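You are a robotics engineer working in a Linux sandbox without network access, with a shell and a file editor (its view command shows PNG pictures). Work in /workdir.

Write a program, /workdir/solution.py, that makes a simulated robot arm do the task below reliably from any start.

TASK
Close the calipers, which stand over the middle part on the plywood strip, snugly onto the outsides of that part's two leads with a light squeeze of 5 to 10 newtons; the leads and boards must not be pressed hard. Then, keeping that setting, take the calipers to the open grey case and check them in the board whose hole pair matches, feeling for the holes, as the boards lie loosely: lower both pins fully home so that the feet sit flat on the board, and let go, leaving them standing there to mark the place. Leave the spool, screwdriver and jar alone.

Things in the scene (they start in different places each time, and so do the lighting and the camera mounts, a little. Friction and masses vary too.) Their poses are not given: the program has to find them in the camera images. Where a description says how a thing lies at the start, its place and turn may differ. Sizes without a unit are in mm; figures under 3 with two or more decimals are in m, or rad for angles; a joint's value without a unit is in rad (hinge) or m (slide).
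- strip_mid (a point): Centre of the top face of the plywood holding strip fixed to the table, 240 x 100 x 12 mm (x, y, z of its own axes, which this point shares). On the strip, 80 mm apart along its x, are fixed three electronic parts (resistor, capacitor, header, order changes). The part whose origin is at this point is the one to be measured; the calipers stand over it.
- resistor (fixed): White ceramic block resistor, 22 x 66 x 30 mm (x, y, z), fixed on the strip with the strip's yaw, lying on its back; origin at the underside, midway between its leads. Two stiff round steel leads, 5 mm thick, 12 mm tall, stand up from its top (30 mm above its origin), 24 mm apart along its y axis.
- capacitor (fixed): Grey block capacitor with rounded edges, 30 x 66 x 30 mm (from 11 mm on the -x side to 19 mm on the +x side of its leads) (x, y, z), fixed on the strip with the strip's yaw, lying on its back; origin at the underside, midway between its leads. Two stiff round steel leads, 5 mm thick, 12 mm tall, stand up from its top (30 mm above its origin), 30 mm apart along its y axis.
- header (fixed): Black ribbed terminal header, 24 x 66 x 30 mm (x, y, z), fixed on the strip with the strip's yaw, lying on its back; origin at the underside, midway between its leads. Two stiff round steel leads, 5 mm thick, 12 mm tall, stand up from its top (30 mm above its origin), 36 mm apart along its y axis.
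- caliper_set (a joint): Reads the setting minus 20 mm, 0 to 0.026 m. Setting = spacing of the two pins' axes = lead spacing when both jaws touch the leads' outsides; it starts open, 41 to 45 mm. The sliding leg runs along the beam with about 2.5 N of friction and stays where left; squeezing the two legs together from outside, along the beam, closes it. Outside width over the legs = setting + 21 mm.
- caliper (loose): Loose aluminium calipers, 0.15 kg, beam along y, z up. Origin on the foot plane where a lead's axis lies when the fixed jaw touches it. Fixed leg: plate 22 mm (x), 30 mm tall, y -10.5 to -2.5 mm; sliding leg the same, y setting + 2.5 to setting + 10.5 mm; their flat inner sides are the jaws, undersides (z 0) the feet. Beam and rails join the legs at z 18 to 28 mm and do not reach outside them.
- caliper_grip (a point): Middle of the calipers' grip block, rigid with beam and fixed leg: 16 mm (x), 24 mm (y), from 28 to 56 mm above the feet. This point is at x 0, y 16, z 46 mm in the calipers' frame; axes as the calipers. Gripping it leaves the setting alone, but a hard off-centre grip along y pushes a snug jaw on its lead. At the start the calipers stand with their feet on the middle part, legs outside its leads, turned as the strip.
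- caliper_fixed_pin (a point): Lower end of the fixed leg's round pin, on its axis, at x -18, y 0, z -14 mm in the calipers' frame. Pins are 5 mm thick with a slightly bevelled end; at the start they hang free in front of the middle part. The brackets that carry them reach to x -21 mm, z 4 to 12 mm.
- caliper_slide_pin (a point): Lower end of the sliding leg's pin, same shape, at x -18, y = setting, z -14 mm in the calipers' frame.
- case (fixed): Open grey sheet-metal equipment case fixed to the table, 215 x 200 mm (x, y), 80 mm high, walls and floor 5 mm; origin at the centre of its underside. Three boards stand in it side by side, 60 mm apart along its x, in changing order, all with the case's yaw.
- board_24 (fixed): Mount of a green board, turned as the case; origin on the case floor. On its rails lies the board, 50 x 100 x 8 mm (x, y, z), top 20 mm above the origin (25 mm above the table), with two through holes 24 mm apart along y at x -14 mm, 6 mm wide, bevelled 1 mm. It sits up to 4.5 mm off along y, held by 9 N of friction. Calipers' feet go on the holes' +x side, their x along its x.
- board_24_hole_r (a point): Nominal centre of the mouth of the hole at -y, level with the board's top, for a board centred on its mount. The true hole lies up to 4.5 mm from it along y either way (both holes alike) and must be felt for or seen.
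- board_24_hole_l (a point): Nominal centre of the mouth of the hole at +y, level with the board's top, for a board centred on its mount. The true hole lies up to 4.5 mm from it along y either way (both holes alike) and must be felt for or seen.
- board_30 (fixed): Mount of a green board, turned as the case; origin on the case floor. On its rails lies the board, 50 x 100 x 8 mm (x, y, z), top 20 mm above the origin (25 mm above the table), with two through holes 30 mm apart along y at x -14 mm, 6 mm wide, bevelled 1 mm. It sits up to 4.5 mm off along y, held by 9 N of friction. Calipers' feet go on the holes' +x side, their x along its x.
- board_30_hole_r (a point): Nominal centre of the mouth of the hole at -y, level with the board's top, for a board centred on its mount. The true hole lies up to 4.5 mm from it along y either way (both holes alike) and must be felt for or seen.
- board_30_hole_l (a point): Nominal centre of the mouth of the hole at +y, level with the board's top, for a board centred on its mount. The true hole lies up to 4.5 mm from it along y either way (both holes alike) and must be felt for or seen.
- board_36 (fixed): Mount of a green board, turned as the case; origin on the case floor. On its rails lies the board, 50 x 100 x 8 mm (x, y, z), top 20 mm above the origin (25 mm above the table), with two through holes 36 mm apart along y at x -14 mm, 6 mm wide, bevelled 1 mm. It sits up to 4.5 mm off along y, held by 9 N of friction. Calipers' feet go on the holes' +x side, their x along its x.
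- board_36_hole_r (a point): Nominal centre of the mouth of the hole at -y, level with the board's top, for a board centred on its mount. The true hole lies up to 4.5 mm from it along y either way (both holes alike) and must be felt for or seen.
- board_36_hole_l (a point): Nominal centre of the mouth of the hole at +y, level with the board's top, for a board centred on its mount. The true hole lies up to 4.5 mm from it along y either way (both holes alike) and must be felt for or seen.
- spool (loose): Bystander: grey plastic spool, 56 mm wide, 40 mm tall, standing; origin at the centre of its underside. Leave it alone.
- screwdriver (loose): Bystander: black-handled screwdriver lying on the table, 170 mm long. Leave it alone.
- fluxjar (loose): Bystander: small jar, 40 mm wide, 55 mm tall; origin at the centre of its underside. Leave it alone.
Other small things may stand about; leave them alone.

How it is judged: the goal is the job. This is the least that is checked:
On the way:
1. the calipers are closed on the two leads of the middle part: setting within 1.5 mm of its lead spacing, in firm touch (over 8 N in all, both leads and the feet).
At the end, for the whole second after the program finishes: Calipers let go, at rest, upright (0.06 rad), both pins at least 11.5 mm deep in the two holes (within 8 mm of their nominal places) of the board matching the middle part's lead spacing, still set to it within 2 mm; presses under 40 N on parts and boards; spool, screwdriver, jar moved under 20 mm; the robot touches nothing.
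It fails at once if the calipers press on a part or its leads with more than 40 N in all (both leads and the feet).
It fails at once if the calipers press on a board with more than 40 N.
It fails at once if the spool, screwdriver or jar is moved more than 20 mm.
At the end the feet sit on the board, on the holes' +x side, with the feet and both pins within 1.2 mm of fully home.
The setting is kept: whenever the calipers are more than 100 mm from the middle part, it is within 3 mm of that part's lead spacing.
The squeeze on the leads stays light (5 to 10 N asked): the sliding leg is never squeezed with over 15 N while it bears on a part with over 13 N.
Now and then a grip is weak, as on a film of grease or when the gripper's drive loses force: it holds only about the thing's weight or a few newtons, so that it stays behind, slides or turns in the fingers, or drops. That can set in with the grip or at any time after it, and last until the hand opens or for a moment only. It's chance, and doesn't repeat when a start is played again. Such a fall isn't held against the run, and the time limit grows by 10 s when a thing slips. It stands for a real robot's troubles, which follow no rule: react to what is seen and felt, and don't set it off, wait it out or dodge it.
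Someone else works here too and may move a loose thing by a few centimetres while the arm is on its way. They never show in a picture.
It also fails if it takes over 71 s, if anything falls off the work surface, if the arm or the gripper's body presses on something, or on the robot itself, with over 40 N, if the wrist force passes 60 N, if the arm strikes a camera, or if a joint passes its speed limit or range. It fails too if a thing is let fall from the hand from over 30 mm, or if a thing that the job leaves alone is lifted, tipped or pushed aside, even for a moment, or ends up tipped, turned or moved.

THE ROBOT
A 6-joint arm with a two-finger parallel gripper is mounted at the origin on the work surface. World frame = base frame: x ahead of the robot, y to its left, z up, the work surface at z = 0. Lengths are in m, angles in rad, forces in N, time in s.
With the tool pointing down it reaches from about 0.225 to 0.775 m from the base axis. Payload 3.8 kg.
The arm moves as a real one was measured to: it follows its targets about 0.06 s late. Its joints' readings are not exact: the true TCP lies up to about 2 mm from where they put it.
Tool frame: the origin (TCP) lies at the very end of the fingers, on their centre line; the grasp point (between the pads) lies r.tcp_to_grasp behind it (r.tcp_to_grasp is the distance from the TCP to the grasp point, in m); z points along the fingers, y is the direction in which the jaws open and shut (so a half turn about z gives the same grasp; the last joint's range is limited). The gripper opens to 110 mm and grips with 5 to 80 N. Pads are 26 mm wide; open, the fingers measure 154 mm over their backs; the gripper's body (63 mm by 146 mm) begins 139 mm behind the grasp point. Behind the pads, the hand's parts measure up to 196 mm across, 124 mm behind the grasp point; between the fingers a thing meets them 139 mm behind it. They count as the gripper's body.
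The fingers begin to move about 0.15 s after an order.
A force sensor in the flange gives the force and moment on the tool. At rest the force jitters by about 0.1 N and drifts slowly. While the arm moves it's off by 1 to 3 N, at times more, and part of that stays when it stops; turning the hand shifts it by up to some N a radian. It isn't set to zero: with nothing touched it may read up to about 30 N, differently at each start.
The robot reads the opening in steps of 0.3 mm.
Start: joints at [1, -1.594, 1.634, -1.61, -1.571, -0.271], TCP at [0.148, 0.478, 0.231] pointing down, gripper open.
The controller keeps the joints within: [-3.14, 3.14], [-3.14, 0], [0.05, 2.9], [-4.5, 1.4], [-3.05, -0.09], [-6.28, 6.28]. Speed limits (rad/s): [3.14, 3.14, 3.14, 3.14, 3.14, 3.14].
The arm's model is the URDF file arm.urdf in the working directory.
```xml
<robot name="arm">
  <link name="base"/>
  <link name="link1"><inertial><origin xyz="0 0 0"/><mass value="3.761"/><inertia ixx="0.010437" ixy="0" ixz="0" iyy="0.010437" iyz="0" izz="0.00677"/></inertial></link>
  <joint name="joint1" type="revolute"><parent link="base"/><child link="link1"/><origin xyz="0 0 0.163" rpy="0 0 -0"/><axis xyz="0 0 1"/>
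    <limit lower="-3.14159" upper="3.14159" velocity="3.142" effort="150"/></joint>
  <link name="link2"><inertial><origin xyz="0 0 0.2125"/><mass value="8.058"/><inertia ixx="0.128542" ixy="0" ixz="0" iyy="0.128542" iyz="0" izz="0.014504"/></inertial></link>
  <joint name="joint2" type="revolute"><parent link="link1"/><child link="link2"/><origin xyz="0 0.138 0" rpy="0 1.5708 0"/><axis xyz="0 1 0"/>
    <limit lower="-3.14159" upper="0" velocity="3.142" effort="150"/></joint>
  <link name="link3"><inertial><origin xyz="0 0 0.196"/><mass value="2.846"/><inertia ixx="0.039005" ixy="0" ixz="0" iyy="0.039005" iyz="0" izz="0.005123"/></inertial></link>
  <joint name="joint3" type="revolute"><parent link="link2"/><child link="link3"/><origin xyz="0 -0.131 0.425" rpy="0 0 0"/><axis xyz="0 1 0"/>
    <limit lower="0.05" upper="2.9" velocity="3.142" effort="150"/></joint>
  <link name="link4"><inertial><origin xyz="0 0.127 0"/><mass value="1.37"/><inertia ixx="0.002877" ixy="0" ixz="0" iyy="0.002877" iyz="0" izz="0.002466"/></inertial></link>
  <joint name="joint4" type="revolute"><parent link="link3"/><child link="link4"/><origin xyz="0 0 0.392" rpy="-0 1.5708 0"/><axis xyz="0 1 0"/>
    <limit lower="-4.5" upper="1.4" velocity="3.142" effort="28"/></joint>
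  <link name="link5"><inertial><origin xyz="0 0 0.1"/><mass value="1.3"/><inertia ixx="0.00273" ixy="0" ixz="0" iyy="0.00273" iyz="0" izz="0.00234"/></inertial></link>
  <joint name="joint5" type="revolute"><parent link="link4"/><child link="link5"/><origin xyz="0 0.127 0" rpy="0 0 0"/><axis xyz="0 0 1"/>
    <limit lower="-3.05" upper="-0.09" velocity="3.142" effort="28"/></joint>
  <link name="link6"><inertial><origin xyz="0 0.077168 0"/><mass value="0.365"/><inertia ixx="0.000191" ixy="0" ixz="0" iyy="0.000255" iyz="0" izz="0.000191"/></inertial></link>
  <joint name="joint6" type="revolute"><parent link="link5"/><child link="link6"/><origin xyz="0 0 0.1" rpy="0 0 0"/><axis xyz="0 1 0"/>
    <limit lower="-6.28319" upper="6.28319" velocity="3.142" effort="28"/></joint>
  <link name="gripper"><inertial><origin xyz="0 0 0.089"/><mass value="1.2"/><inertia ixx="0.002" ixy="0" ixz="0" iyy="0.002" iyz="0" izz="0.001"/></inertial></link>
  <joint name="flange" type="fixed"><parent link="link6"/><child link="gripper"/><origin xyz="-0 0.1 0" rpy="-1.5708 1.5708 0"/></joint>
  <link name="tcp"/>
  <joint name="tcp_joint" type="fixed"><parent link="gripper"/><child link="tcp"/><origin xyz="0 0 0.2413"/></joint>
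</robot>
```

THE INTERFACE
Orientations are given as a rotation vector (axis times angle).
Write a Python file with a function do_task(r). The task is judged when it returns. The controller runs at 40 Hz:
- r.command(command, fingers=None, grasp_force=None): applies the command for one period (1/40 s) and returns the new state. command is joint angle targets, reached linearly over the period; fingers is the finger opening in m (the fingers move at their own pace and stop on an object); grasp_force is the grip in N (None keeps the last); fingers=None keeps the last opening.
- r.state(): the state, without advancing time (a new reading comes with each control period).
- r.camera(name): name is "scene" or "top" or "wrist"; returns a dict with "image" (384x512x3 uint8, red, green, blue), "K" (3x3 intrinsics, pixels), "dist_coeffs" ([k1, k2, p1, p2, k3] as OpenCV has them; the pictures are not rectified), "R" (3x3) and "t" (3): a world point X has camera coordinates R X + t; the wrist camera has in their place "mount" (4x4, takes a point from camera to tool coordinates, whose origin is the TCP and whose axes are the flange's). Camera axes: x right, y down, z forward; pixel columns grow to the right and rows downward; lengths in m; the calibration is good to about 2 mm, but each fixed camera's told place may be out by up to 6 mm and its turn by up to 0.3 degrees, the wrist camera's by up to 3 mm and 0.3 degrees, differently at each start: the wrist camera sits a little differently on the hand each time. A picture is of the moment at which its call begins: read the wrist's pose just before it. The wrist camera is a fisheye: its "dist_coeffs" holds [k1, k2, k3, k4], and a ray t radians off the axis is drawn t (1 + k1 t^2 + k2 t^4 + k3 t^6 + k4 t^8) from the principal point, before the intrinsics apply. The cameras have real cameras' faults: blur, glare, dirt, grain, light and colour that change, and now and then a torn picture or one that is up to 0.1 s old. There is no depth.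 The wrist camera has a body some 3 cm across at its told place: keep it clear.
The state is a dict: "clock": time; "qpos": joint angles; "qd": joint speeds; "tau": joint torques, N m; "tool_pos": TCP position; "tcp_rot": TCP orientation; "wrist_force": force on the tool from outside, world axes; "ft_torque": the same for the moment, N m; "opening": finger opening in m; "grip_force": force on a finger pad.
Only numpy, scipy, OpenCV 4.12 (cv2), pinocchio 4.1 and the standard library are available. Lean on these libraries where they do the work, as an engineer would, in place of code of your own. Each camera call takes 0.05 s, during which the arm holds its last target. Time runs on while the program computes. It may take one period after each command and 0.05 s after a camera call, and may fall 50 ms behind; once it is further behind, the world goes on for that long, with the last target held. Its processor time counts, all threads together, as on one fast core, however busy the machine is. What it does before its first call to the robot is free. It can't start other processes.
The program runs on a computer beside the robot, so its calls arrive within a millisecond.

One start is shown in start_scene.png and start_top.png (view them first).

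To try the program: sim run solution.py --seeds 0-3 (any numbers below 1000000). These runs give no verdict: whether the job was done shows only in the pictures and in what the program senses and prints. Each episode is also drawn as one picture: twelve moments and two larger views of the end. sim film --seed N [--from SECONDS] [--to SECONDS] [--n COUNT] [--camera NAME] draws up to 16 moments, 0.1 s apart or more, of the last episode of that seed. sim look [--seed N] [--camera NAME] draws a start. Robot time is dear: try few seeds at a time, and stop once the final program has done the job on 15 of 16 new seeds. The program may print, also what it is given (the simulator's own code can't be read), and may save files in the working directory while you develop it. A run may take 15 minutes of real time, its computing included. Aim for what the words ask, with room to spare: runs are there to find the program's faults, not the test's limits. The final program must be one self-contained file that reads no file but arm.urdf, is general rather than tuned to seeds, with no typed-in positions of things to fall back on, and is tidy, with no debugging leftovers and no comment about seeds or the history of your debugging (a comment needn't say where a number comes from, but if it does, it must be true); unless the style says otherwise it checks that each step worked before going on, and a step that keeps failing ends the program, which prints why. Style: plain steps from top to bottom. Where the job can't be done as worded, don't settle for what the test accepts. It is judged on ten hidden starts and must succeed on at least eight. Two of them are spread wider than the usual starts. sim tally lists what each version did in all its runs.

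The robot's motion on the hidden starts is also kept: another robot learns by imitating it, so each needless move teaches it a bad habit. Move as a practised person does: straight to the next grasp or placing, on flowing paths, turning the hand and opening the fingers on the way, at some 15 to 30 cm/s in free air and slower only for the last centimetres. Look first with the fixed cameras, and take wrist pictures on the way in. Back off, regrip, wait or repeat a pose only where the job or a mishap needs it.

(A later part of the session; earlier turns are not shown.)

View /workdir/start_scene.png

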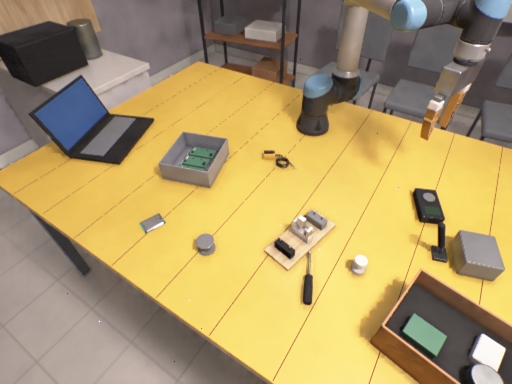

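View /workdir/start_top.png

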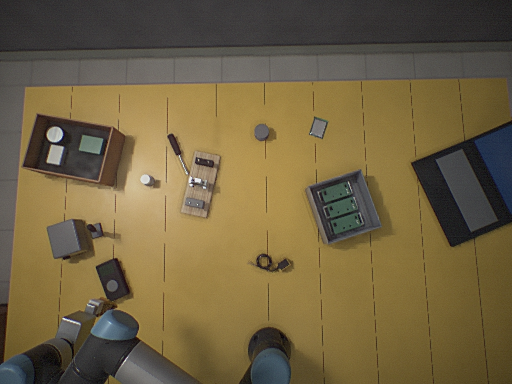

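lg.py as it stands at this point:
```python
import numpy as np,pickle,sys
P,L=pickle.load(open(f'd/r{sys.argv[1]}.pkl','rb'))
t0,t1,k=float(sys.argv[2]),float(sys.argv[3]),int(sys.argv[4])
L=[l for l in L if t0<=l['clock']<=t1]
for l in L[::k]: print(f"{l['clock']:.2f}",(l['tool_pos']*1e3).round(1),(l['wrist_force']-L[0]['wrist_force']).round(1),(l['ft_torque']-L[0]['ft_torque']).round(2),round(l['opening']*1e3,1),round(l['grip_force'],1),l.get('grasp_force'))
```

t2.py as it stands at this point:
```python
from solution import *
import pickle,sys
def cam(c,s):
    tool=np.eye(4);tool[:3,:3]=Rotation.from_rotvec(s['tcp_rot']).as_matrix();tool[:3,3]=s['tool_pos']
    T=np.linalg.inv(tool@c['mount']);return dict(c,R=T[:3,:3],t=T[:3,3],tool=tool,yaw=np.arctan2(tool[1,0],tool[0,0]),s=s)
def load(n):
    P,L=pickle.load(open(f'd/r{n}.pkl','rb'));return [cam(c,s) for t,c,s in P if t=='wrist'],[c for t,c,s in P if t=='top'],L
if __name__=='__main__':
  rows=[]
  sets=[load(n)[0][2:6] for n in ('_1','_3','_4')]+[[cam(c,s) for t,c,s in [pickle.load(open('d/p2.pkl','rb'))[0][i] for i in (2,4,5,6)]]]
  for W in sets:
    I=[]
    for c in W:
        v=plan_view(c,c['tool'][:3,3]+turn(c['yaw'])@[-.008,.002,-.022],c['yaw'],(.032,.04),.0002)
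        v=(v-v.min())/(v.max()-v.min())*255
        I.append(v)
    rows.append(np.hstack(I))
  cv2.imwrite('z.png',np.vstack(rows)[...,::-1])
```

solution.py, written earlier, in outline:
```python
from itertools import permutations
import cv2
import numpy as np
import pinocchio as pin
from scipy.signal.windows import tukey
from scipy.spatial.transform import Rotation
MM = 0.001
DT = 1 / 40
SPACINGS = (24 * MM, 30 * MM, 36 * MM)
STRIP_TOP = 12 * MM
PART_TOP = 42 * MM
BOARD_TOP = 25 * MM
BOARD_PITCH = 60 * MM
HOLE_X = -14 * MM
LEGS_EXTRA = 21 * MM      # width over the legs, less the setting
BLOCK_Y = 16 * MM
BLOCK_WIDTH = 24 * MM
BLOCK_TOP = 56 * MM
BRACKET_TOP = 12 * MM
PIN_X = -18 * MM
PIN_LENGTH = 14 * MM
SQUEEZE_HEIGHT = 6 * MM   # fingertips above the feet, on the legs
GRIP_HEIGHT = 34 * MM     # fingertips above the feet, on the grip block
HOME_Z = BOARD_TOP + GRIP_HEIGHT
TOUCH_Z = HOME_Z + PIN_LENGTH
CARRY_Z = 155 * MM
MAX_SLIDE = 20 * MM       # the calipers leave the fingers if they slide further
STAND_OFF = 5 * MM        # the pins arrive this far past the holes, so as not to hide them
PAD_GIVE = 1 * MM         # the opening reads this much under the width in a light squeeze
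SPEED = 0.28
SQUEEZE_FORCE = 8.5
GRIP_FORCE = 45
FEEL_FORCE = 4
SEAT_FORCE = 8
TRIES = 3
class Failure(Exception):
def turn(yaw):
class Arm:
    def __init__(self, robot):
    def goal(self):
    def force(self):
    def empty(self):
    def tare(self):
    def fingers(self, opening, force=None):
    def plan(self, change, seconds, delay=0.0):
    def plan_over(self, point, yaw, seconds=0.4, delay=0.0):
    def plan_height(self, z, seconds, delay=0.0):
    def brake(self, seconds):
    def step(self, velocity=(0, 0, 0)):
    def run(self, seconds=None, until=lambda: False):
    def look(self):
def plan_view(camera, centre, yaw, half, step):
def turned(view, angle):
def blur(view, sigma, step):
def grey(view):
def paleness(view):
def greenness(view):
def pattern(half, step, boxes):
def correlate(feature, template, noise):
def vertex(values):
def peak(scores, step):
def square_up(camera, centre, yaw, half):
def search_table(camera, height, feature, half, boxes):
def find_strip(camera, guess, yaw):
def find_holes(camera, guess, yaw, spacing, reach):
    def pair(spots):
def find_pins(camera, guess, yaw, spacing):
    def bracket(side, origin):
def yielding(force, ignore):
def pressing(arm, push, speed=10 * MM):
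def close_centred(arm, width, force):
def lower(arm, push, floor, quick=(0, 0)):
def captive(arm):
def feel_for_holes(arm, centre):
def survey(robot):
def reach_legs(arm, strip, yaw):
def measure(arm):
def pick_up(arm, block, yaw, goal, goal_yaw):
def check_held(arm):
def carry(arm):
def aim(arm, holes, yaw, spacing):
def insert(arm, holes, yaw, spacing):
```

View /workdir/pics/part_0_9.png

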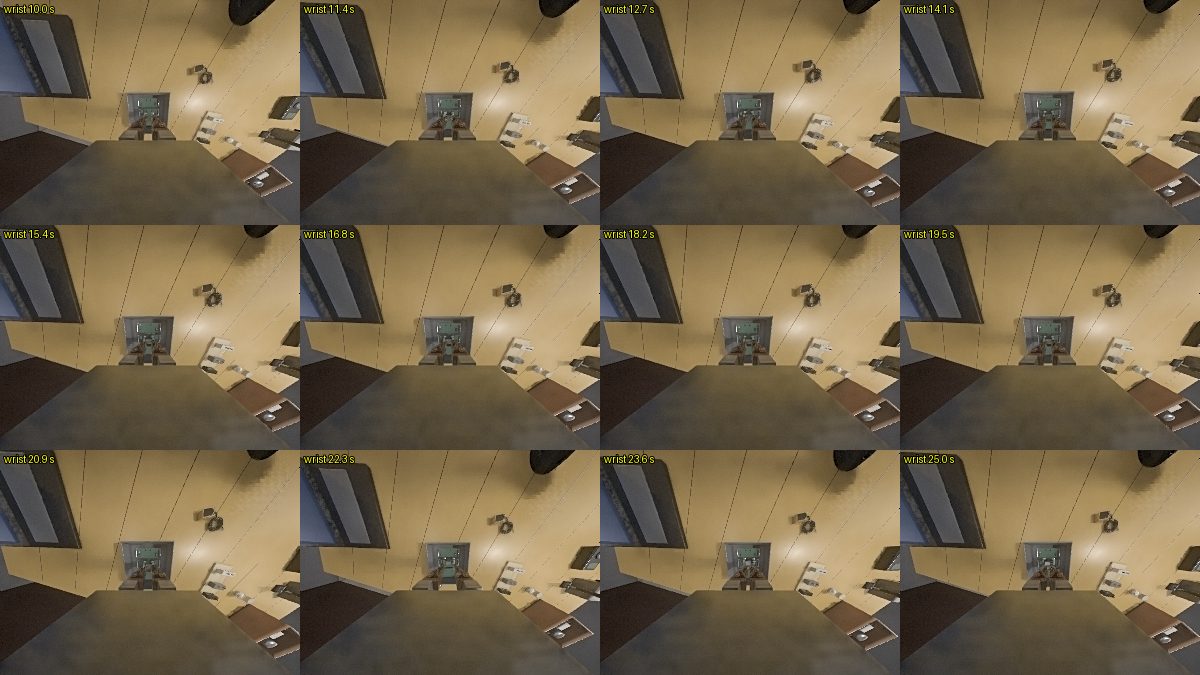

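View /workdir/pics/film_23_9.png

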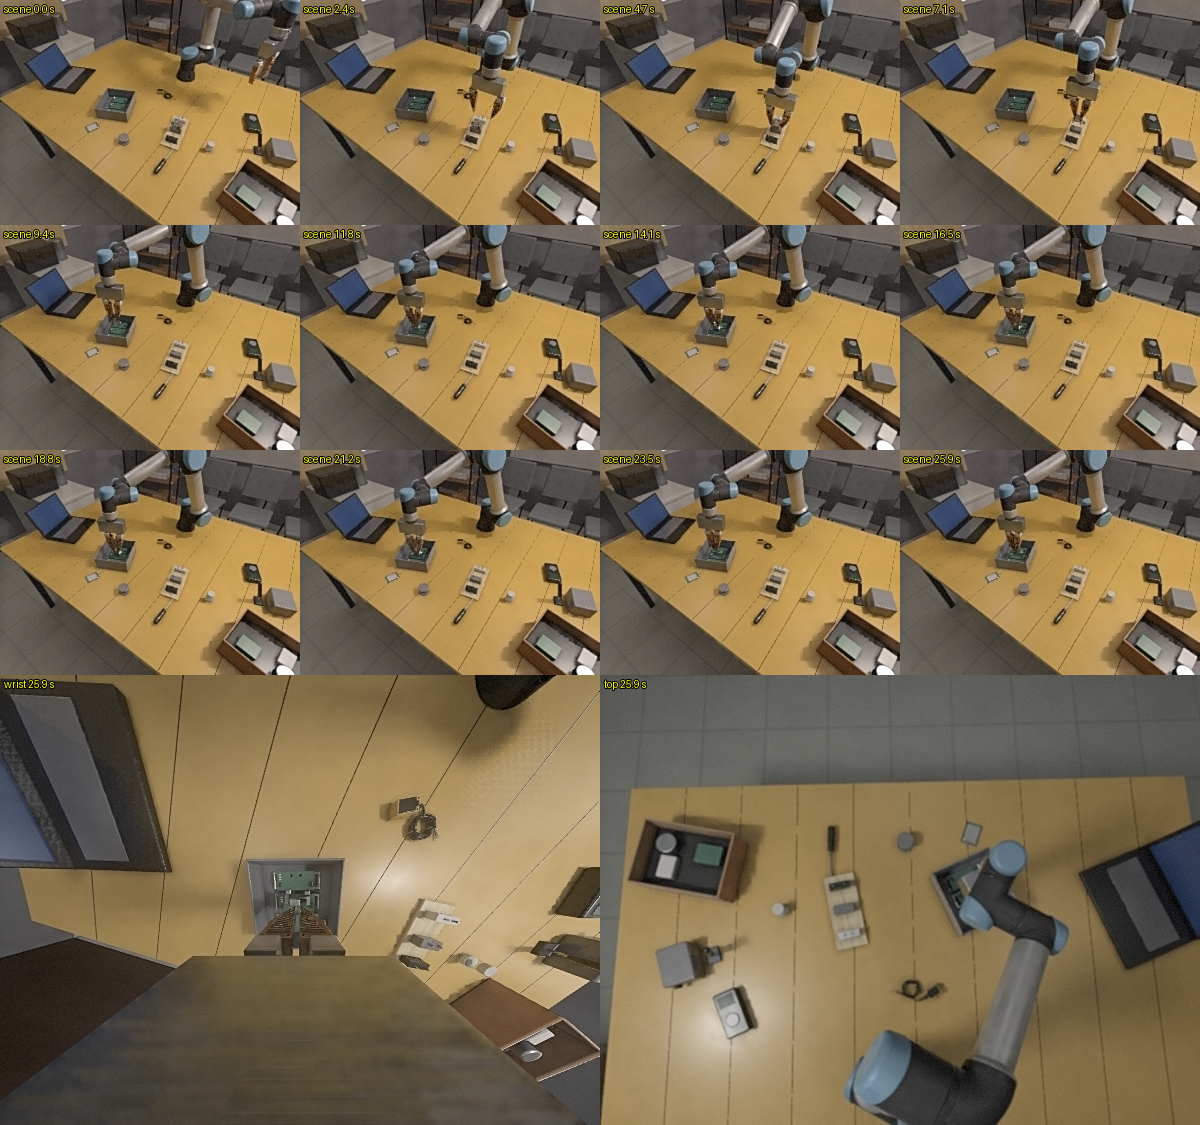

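```bash
cd /workdir; sim film --seed 9 --from 10.9 --to 13.3 --n 2 --camera wrist; sim film --seed 9 --from 21.3 --to 22.4 --n 2 --camera wrist; python3 -c "
import cv2,glob
for f in sorted(glob.glob('pics/part*')): print(f,cv2.imread(f).shape)
a=cv2.imread('pics/film_23_9.png')[850:960,240:350]
cv2.imwrite('z.png',cv2.resize(a,None,fx=8,fy=8,interpolation=cv2.INTER_CUBIC))"; python3 lg.py p_9 11.05 13.1 2
```

View /workdir/z.png

```text
picture: /workdir/pics/part_1_9.png
picture: /workdir/pics/part_2_9.png
pics/part_0_9.png (675, 1200, 3)
pics/part_1_9.png (450, 1200, 3)
pics/part_2_9.png (450, 1200, 3)
11.05 [ 603.1 -192.    73.8] [0. 0. 0.] [0. 0. 0.] 20.7 36.6 45
11.10 [ 603.1 -192.    73.3] [ 0.  -0.2  0.1] [0.01 0.01 0.01] 20.7 36.6 45
11.15 [ 603.1 -192.    72.9] [-0.   0.   1.9] [ 0.08 -0.07  0.  ] 20.7 36.6 45
11.20 [ 603.3 -192.    72.6] [ 0.7 -0.2  2.9] [ 0.1  -0.15  0.01] 20.7 36.6 45
11.25 [ 603.3 -192.    72.3] [0.4 0.1 2.9] [ 0.09 -0.13  0.  ] 20.7 36.6 45
11.30 [ 603.3 -192.    72.2] [ 0.3 -0.   3.2] [ 0.09 -0.14  0.  ] 20.7 36.6 45
11.35 [ 603.4 -192.    72. ] [0.1 0.  3. ] [ 0.09 -0.11 -0.  ] 20.7 36.6 45
11.40 [ 603.5 -191.9   71.8] [ 0.4 -0.2  3.2] [ 0.1  -0.13  0.01] 20.7 36.6 45
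11.45 [ 603.7 -191.7   71.6] [ 0.7 -0.2  2.9] [-0.02 -0.2   0.01] 20.7 36.6 45
11.50 [ 603.4 -191.6   71.4] [ 0.5 -0.2  3.2] [ 0.07 -0.19  0.01] 20.7 36.6 45
11.55 [ 603.1 -191.6   71.2] [ 0.4 -0.3  2.8] [ 0.04 -0.1   0.  ] 20.7 36.6 45
11.60 [ 603.  -191.6   71. ] [ 0.2 -0.3  2.6] [ 0.06 -0.09 -0.  ] 20.7 36.6 45
11.65 [ 603.  -191.6   70.8] [ 0.2 -0.3  2.6] [ 0.08 -0.1   0.01] 20.7 36.6 45
11.70 [ 603.  -191.6   70.6] [ 0.4 -0.3  2.3] [ 0.07 -0.11 -0.  ] 20.7 36.6 45
11.75 [ 603.  -191.6   70.3] [ 0.3 -0.2  2.1] [ 0.07 -0.1   0.01] 20.7 36.6 45
11.80 [ 603.  -191.6   70. ] [0.1 0.1 2. ] [ 0.05 -0.1   0.  ] 20.7 36.6 45
11.85 [ 603.  -191.6   69.7] [ 0.1 -0.2  2. ] [ 0.06 -0.09 -0.  ] 20.7 36.6 45
11.90 [ 603.  -191.6   69.3] [ 0.1 -0.4  2. ] [ 0.05 -0.09  0.02] 20.7 36.6 45
11.95 [ 603.  -191.5   69. ] [ 0.5 -0.4  1.6] [ 0.04 -0.08  0.01] 20.7 36.6 45
12.00 [ 603.  -191.5   68.6] [ 0.4 -0.6  2.1] [ 0.06 -0.08  0.01] 20.7 36.6 45
12.05 [ 603.  -191.5   68.3] [ 0.2 -0.4  1.5] [ 0.06 -0.09  0.01] 20.7 36.6 45
12.10 [ 602.9 -191.5   68. ] [ 0.3 -0.4  2.1] [ 0.05 -0.07  0.01] 20.7 36.6 45
12.15 [ 602.9 -191.6   67.6] [-0.3 -0.3  0.2] [-0.1   0.14  0.01] 20.7 36.6 45
12.20 [ 602.8 -191.5   67.1] [-0.4 -0.4  0.3] [-0.05  0.18  0.01] 20.7 36.6 45
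12.25 [ 602.7 -191.5   66.6] [-0.1 -0.3 -0.1] [-0.07  0.17  0.  ] 20.7 36.6 45
12.30 [ 602.7 -191.5   66.1] [-0.2 -0.2  0.3] [-0.07  0.17 -0.  ] 20.7 36.6 45
12.35 [ 602.7 -191.5   65.5] [-0.1 -0.3  0.5] [-0.07  0.17  0.01] 20.7 36.6 45
12.40 [ 602.7 -191.5   65. ] [-0.3 -0.3  0.4] [-0.06  0.18  0.01] 20.7 36.6 45
12.45 [ 602.7 -191.5   64.5] [-0.5 -0.2  0.4] [-0.06  0.18  0.01] 20.7 36.6 45
12.50 [ 602.7 -191.5   64. ] [-0.4 -0.5  0.4] [-0.07  0.19  0.01] 20.7 36.6 45
12.55 [ 602.7 -191.5   63.5] [-0.3 -1.   0.6] [-0.06  0.17  0.03] 20.7 36.6 45
12.60 [ 602.7 -191.5   63. ] [-0.1 -0.5  0.1] [-0.06  0.18  0.01] 20.7 36.6 45
12.65 [ 602.7 -191.5   62.5] [-0.4 -0.6  0.3] [-0.06  0.18  0.01] 20.7 36.6 45
12.70 [ 602.7 -191.5   62. ] [-0.2 -0.7  0.6] [-0.07  0.2   0.01] 20.7 36.6 45
12.75 [ 602.7 -191.5   61.5] [-0.4 -0.7  0.4] [-0.07  0.18  0.01] 20.7 36.6 45
12.80 [ 602.7 -191.5   61. ] [-1.  -0.4  0.3] [-0.07  0.19  0.02] 20.7 36.6 45
12.85 [ 602.7 -191.5   60.5] [-0.7 -0.7  0.2] [-0.06  0.19  0.02] 20.7 36.6 45
12.90 [ 602.7 -191.5   60. ] [-0.8 -0.6  2.2] [-0.03  0.23  0.02] 20.7 36.6 45
12.95 [ 602.9 -191.5   59.8] [-0.8  0.2  4.9] [0.2  0.25 0.01] 20.7 36.6 45
13.00 [ 602.9 -191.6   59.7] [-0.9  0.   4.9] [0.23 0.25 0.01] 20.7 36.6 45
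13.05 [ 603.  -191.6   59.7] [-0.8 -0.   4.3] [ 0.17  0.22 -0.  ] 20.7 36.6 45
13.10 [ 602.9 -191.5   59.9] [-0.3 -0.4  0.9] [-0.05  0.08  0.02] 20.7 36.6 45
```

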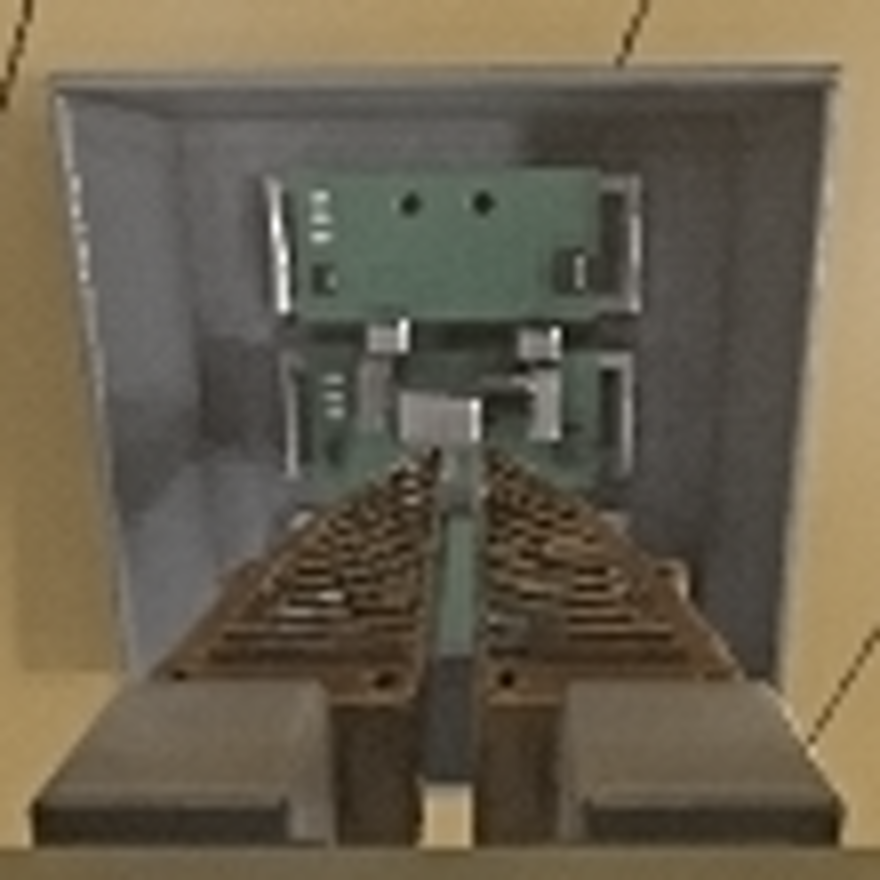

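```bash
cd /workdir; cat > t6.py <<'E'
from t2 import *
import solution as S, os, time
np.set_printoptions(precision=2,suppress=True,linewidth=200)
def find_pins2(camera, guess, yaw, spacing, reach=(10*MM,5*MM), sig=.9, wc=1., W=6.5, full=False):
    step=0.5*MM
    eye = (-camera["t"] @ camera["R"] - guess) @ turn(yaw)
    scale = eye[2] / (eye[2] - PIN_LENGTH - BRACKET_TOP)
    def bracket(side, origin):
        centre = eye[:2] + scale * (np.array([2 * MM, side * (spacing / 2 + (W-2.5) * MM)]) - eye[:2]) - origin
        return (*centre, 5 * MM * scale, W * MM * scale, 1)
    half = (14 * MM, spacing / 2 + 12 * MM)
    tot=0;col=0
    for side in (-1, 1):
        origin, half = np.array([4 * MM, side * (spacing / 2+2*MM)]), (8.5 * MM, 9 * MM)
        shapes = [bracket(side, origin), (-4.5 * MM, -side*2*MM, 1.6 * MM, 2.2 * MM, -1)]
        b,d = [blur(pattern(half, step, [shape]), sig * MM, step) for shape in shapes]
        b=b-b.mean(); d=d-d.mean(); d-=b*(b*d).sum()/(b*b).sum()
        view=plan_view(camera, guess + turn(yaw) @ np.r_[origin, 0], yaw, np.add(half, reach), step)
        g=grey(view)
        tot=tot+correlate(g,b,3)**2+2*np.maximum(correlate(g,d,3),0)**2
        col=col+correlate(view[...,0]-view[...,1],blur(b,2.5*MM,step),2)
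    sc=(tot+wc*col)/2
    off,s=peak(sc,step)
    if full: return guess+turn(yaw)@off,s,sc
    return guess+turn(yaw)@off,s
SP={'_1':.036,'_3':.03,'_5':.024,'_6':.024,'p_3':.03,'p_7':.03,'p_8':.024,'p_9':.03,'p_10':.024,'p_11':.036,'p_12':.036,'p_13':.03}
if __name__=='__main__':
  I=[]
  for n,sp in SP.items():
    W=load(n)[0]
    for k,c in enumerate(W[1:3]):
        y=c['yaw'];tcp=c['tool'][:3,3];g=tcp+turn(y)@[-.018,sp/2-.016,-.048]
        p0,s0=find_pins(c,g,y,sp); p,s,sc=find_pins2(c,g,y,sp,full=True)
        h,hs=find_holes(c,np.r_[(g-turn(y)@[.005,0,0])[:2],BOARD_TOP],y,sp,(.008,.01))
        e=''
        f=f'd/truth{n[1:]}.txt'
        if n[0]=='p' and os.path.exists(f) and n!='p_9':
            T=np.loadtxt(f); e=[((T-(h-(q-tcp)))@turn(y)*1e3)[:2] for q in (p0,p)]
        i,j=np.unravel_index(sc.argmax(),sc.shape);m=sc.copy();m[max(i-5,0):i+6,max(j-5,0):j+6]=0
        print(n,((p0-g)@turn(y)*1e3)[:2],((p-g)@turn(y)*1e3)[:2],round(s,2),round(float(m.max()),2),e)
        if k==0:
            v=plan_view(c,p,y,(.022,.032),.00015);v=(np.clip((v-v.min())/(v.max()-v.min()),0,1)**.7*255).astype(np.uint8)
            eye=-c['t']@c['R']; hh=(eye+(h-eye)*(p[2]-eye[2])/(h[2]-eye[2])-p)@turn(y)/.00015; kk=(p[2]-eye[2])/(h[2]-eye[2])
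            for q in(-1,1):
                cv2.circle(v,(int(213+q*sp/2/.00015),147),17,(255,0,0)); cv2.circle(v,(int(213+hh[1]+kk*q*sp/2/.00015),int(147+hh[0])),20,(255,255,0))
            I.append(cv2.putText(v,n,(2,14),0,.6,(255,0,0)))
  cv2.imwrite('z.png',np.vstack([np.hstack(I[i:i+4]) for i in (0,4,8)])[...,::-1])
E
python3 t6.py
```

View /workdir/z.png

```text
_1 [ 0.34 -0.92] [-0.11 -0.85] 1.82 1.37 
_1 [ 0.35 -0.92] [-0.06 -0.88] 1.83 1.38 
_3 [1.65 0.99] [1.46 0.94] 1.79 1.3 
_3 [1.67 0.96] [1.48 0.91] 1.78 1.32 
_5 [0.14 2.48] [-0.22  2.2 ] 1.87 1.42 
_5 [0.04 2.49] [-0.35  2.19] 1.86 1.38 
_6 [-0.85  2.17] [-1.09  2.09] 1.59 1.26 
_6 [6.   1.93] [-1.08  2.18] 1.55 1.22 
p_3 [1.65 0.99] [1.46 0.94] 1.79 1.3 [array([ 0.81, -0.5 ]), array([ 0.63, -0.56])]
p_3 [1.67 0.96] [1.48 0.91] 1.78 1.32 [array([ 0.88, -0.53]), array([ 0.7 , -0.59])]
p_7 [-0.48  3.  ] [-0.42  1.09] 1.43 1.14 [array([-0.57,  1.88]), array([-0.51, -0.03])]
p_7 [-0.77  3.  ] [-0.37  1.03] 1.43 1.13 [array([-0.84,  1.8 ]), array([-0.44, -0.17])]
p_8 [0.05 0.04] [-0.22 -0.14] 1.86 1.55 [array([0.28, 0.64]), array([0.01, 0.45])]
p_8 [0.06 0.02] [-0.21 -0.12] 1.86 1.54 [array([0.28, 0.6 ]), array([0.01, 0.46])]
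p_9 [2.18 3.31] [1.7  3.19] 1.66 1.35 
p_9 [2.2  3.31] [1.67 3.24] 1.66 1.33 
p_10 [6.   2.65] [-2.66 -1.9 ] 1.57 1.26 
p_10 [6.   2.73] [-2.58 -1.9 ] 1.57 1.23 
p_11 [-0.52  2.71] [-0.77  2.82] 1.8 1.52 [array([-0.32,  0.29]), array([-0.58,  0.4 ])]
p_11 [-0.53  2.75] [-0.78  2.86] 1.8 1.52 [array([-0.35,  0.34]), array([-0.61,  0.46])]
p_12 [0.53 0.37] [0.24 0.36] 1.87 1.57 [array([0.72, 0.67]), array([0.44, 0.66])]
p_12 [0.59 0.4 ] [0.26 0.4 ] 1.84 1.54 [array([0.81, 0.73]), array([0.49, 0.72])]
p_13 [2.   2.64] [1.66 2.74] 1.89 1.44 [array([ 0.64, -0.25]), array([ 0.29, -0.16])]
p_13 [2.01 2.65] [1.65 2.76] 1.89 1.54 [array([ 0.69, -0.25]), array([ 0.33, -0.13])]
```

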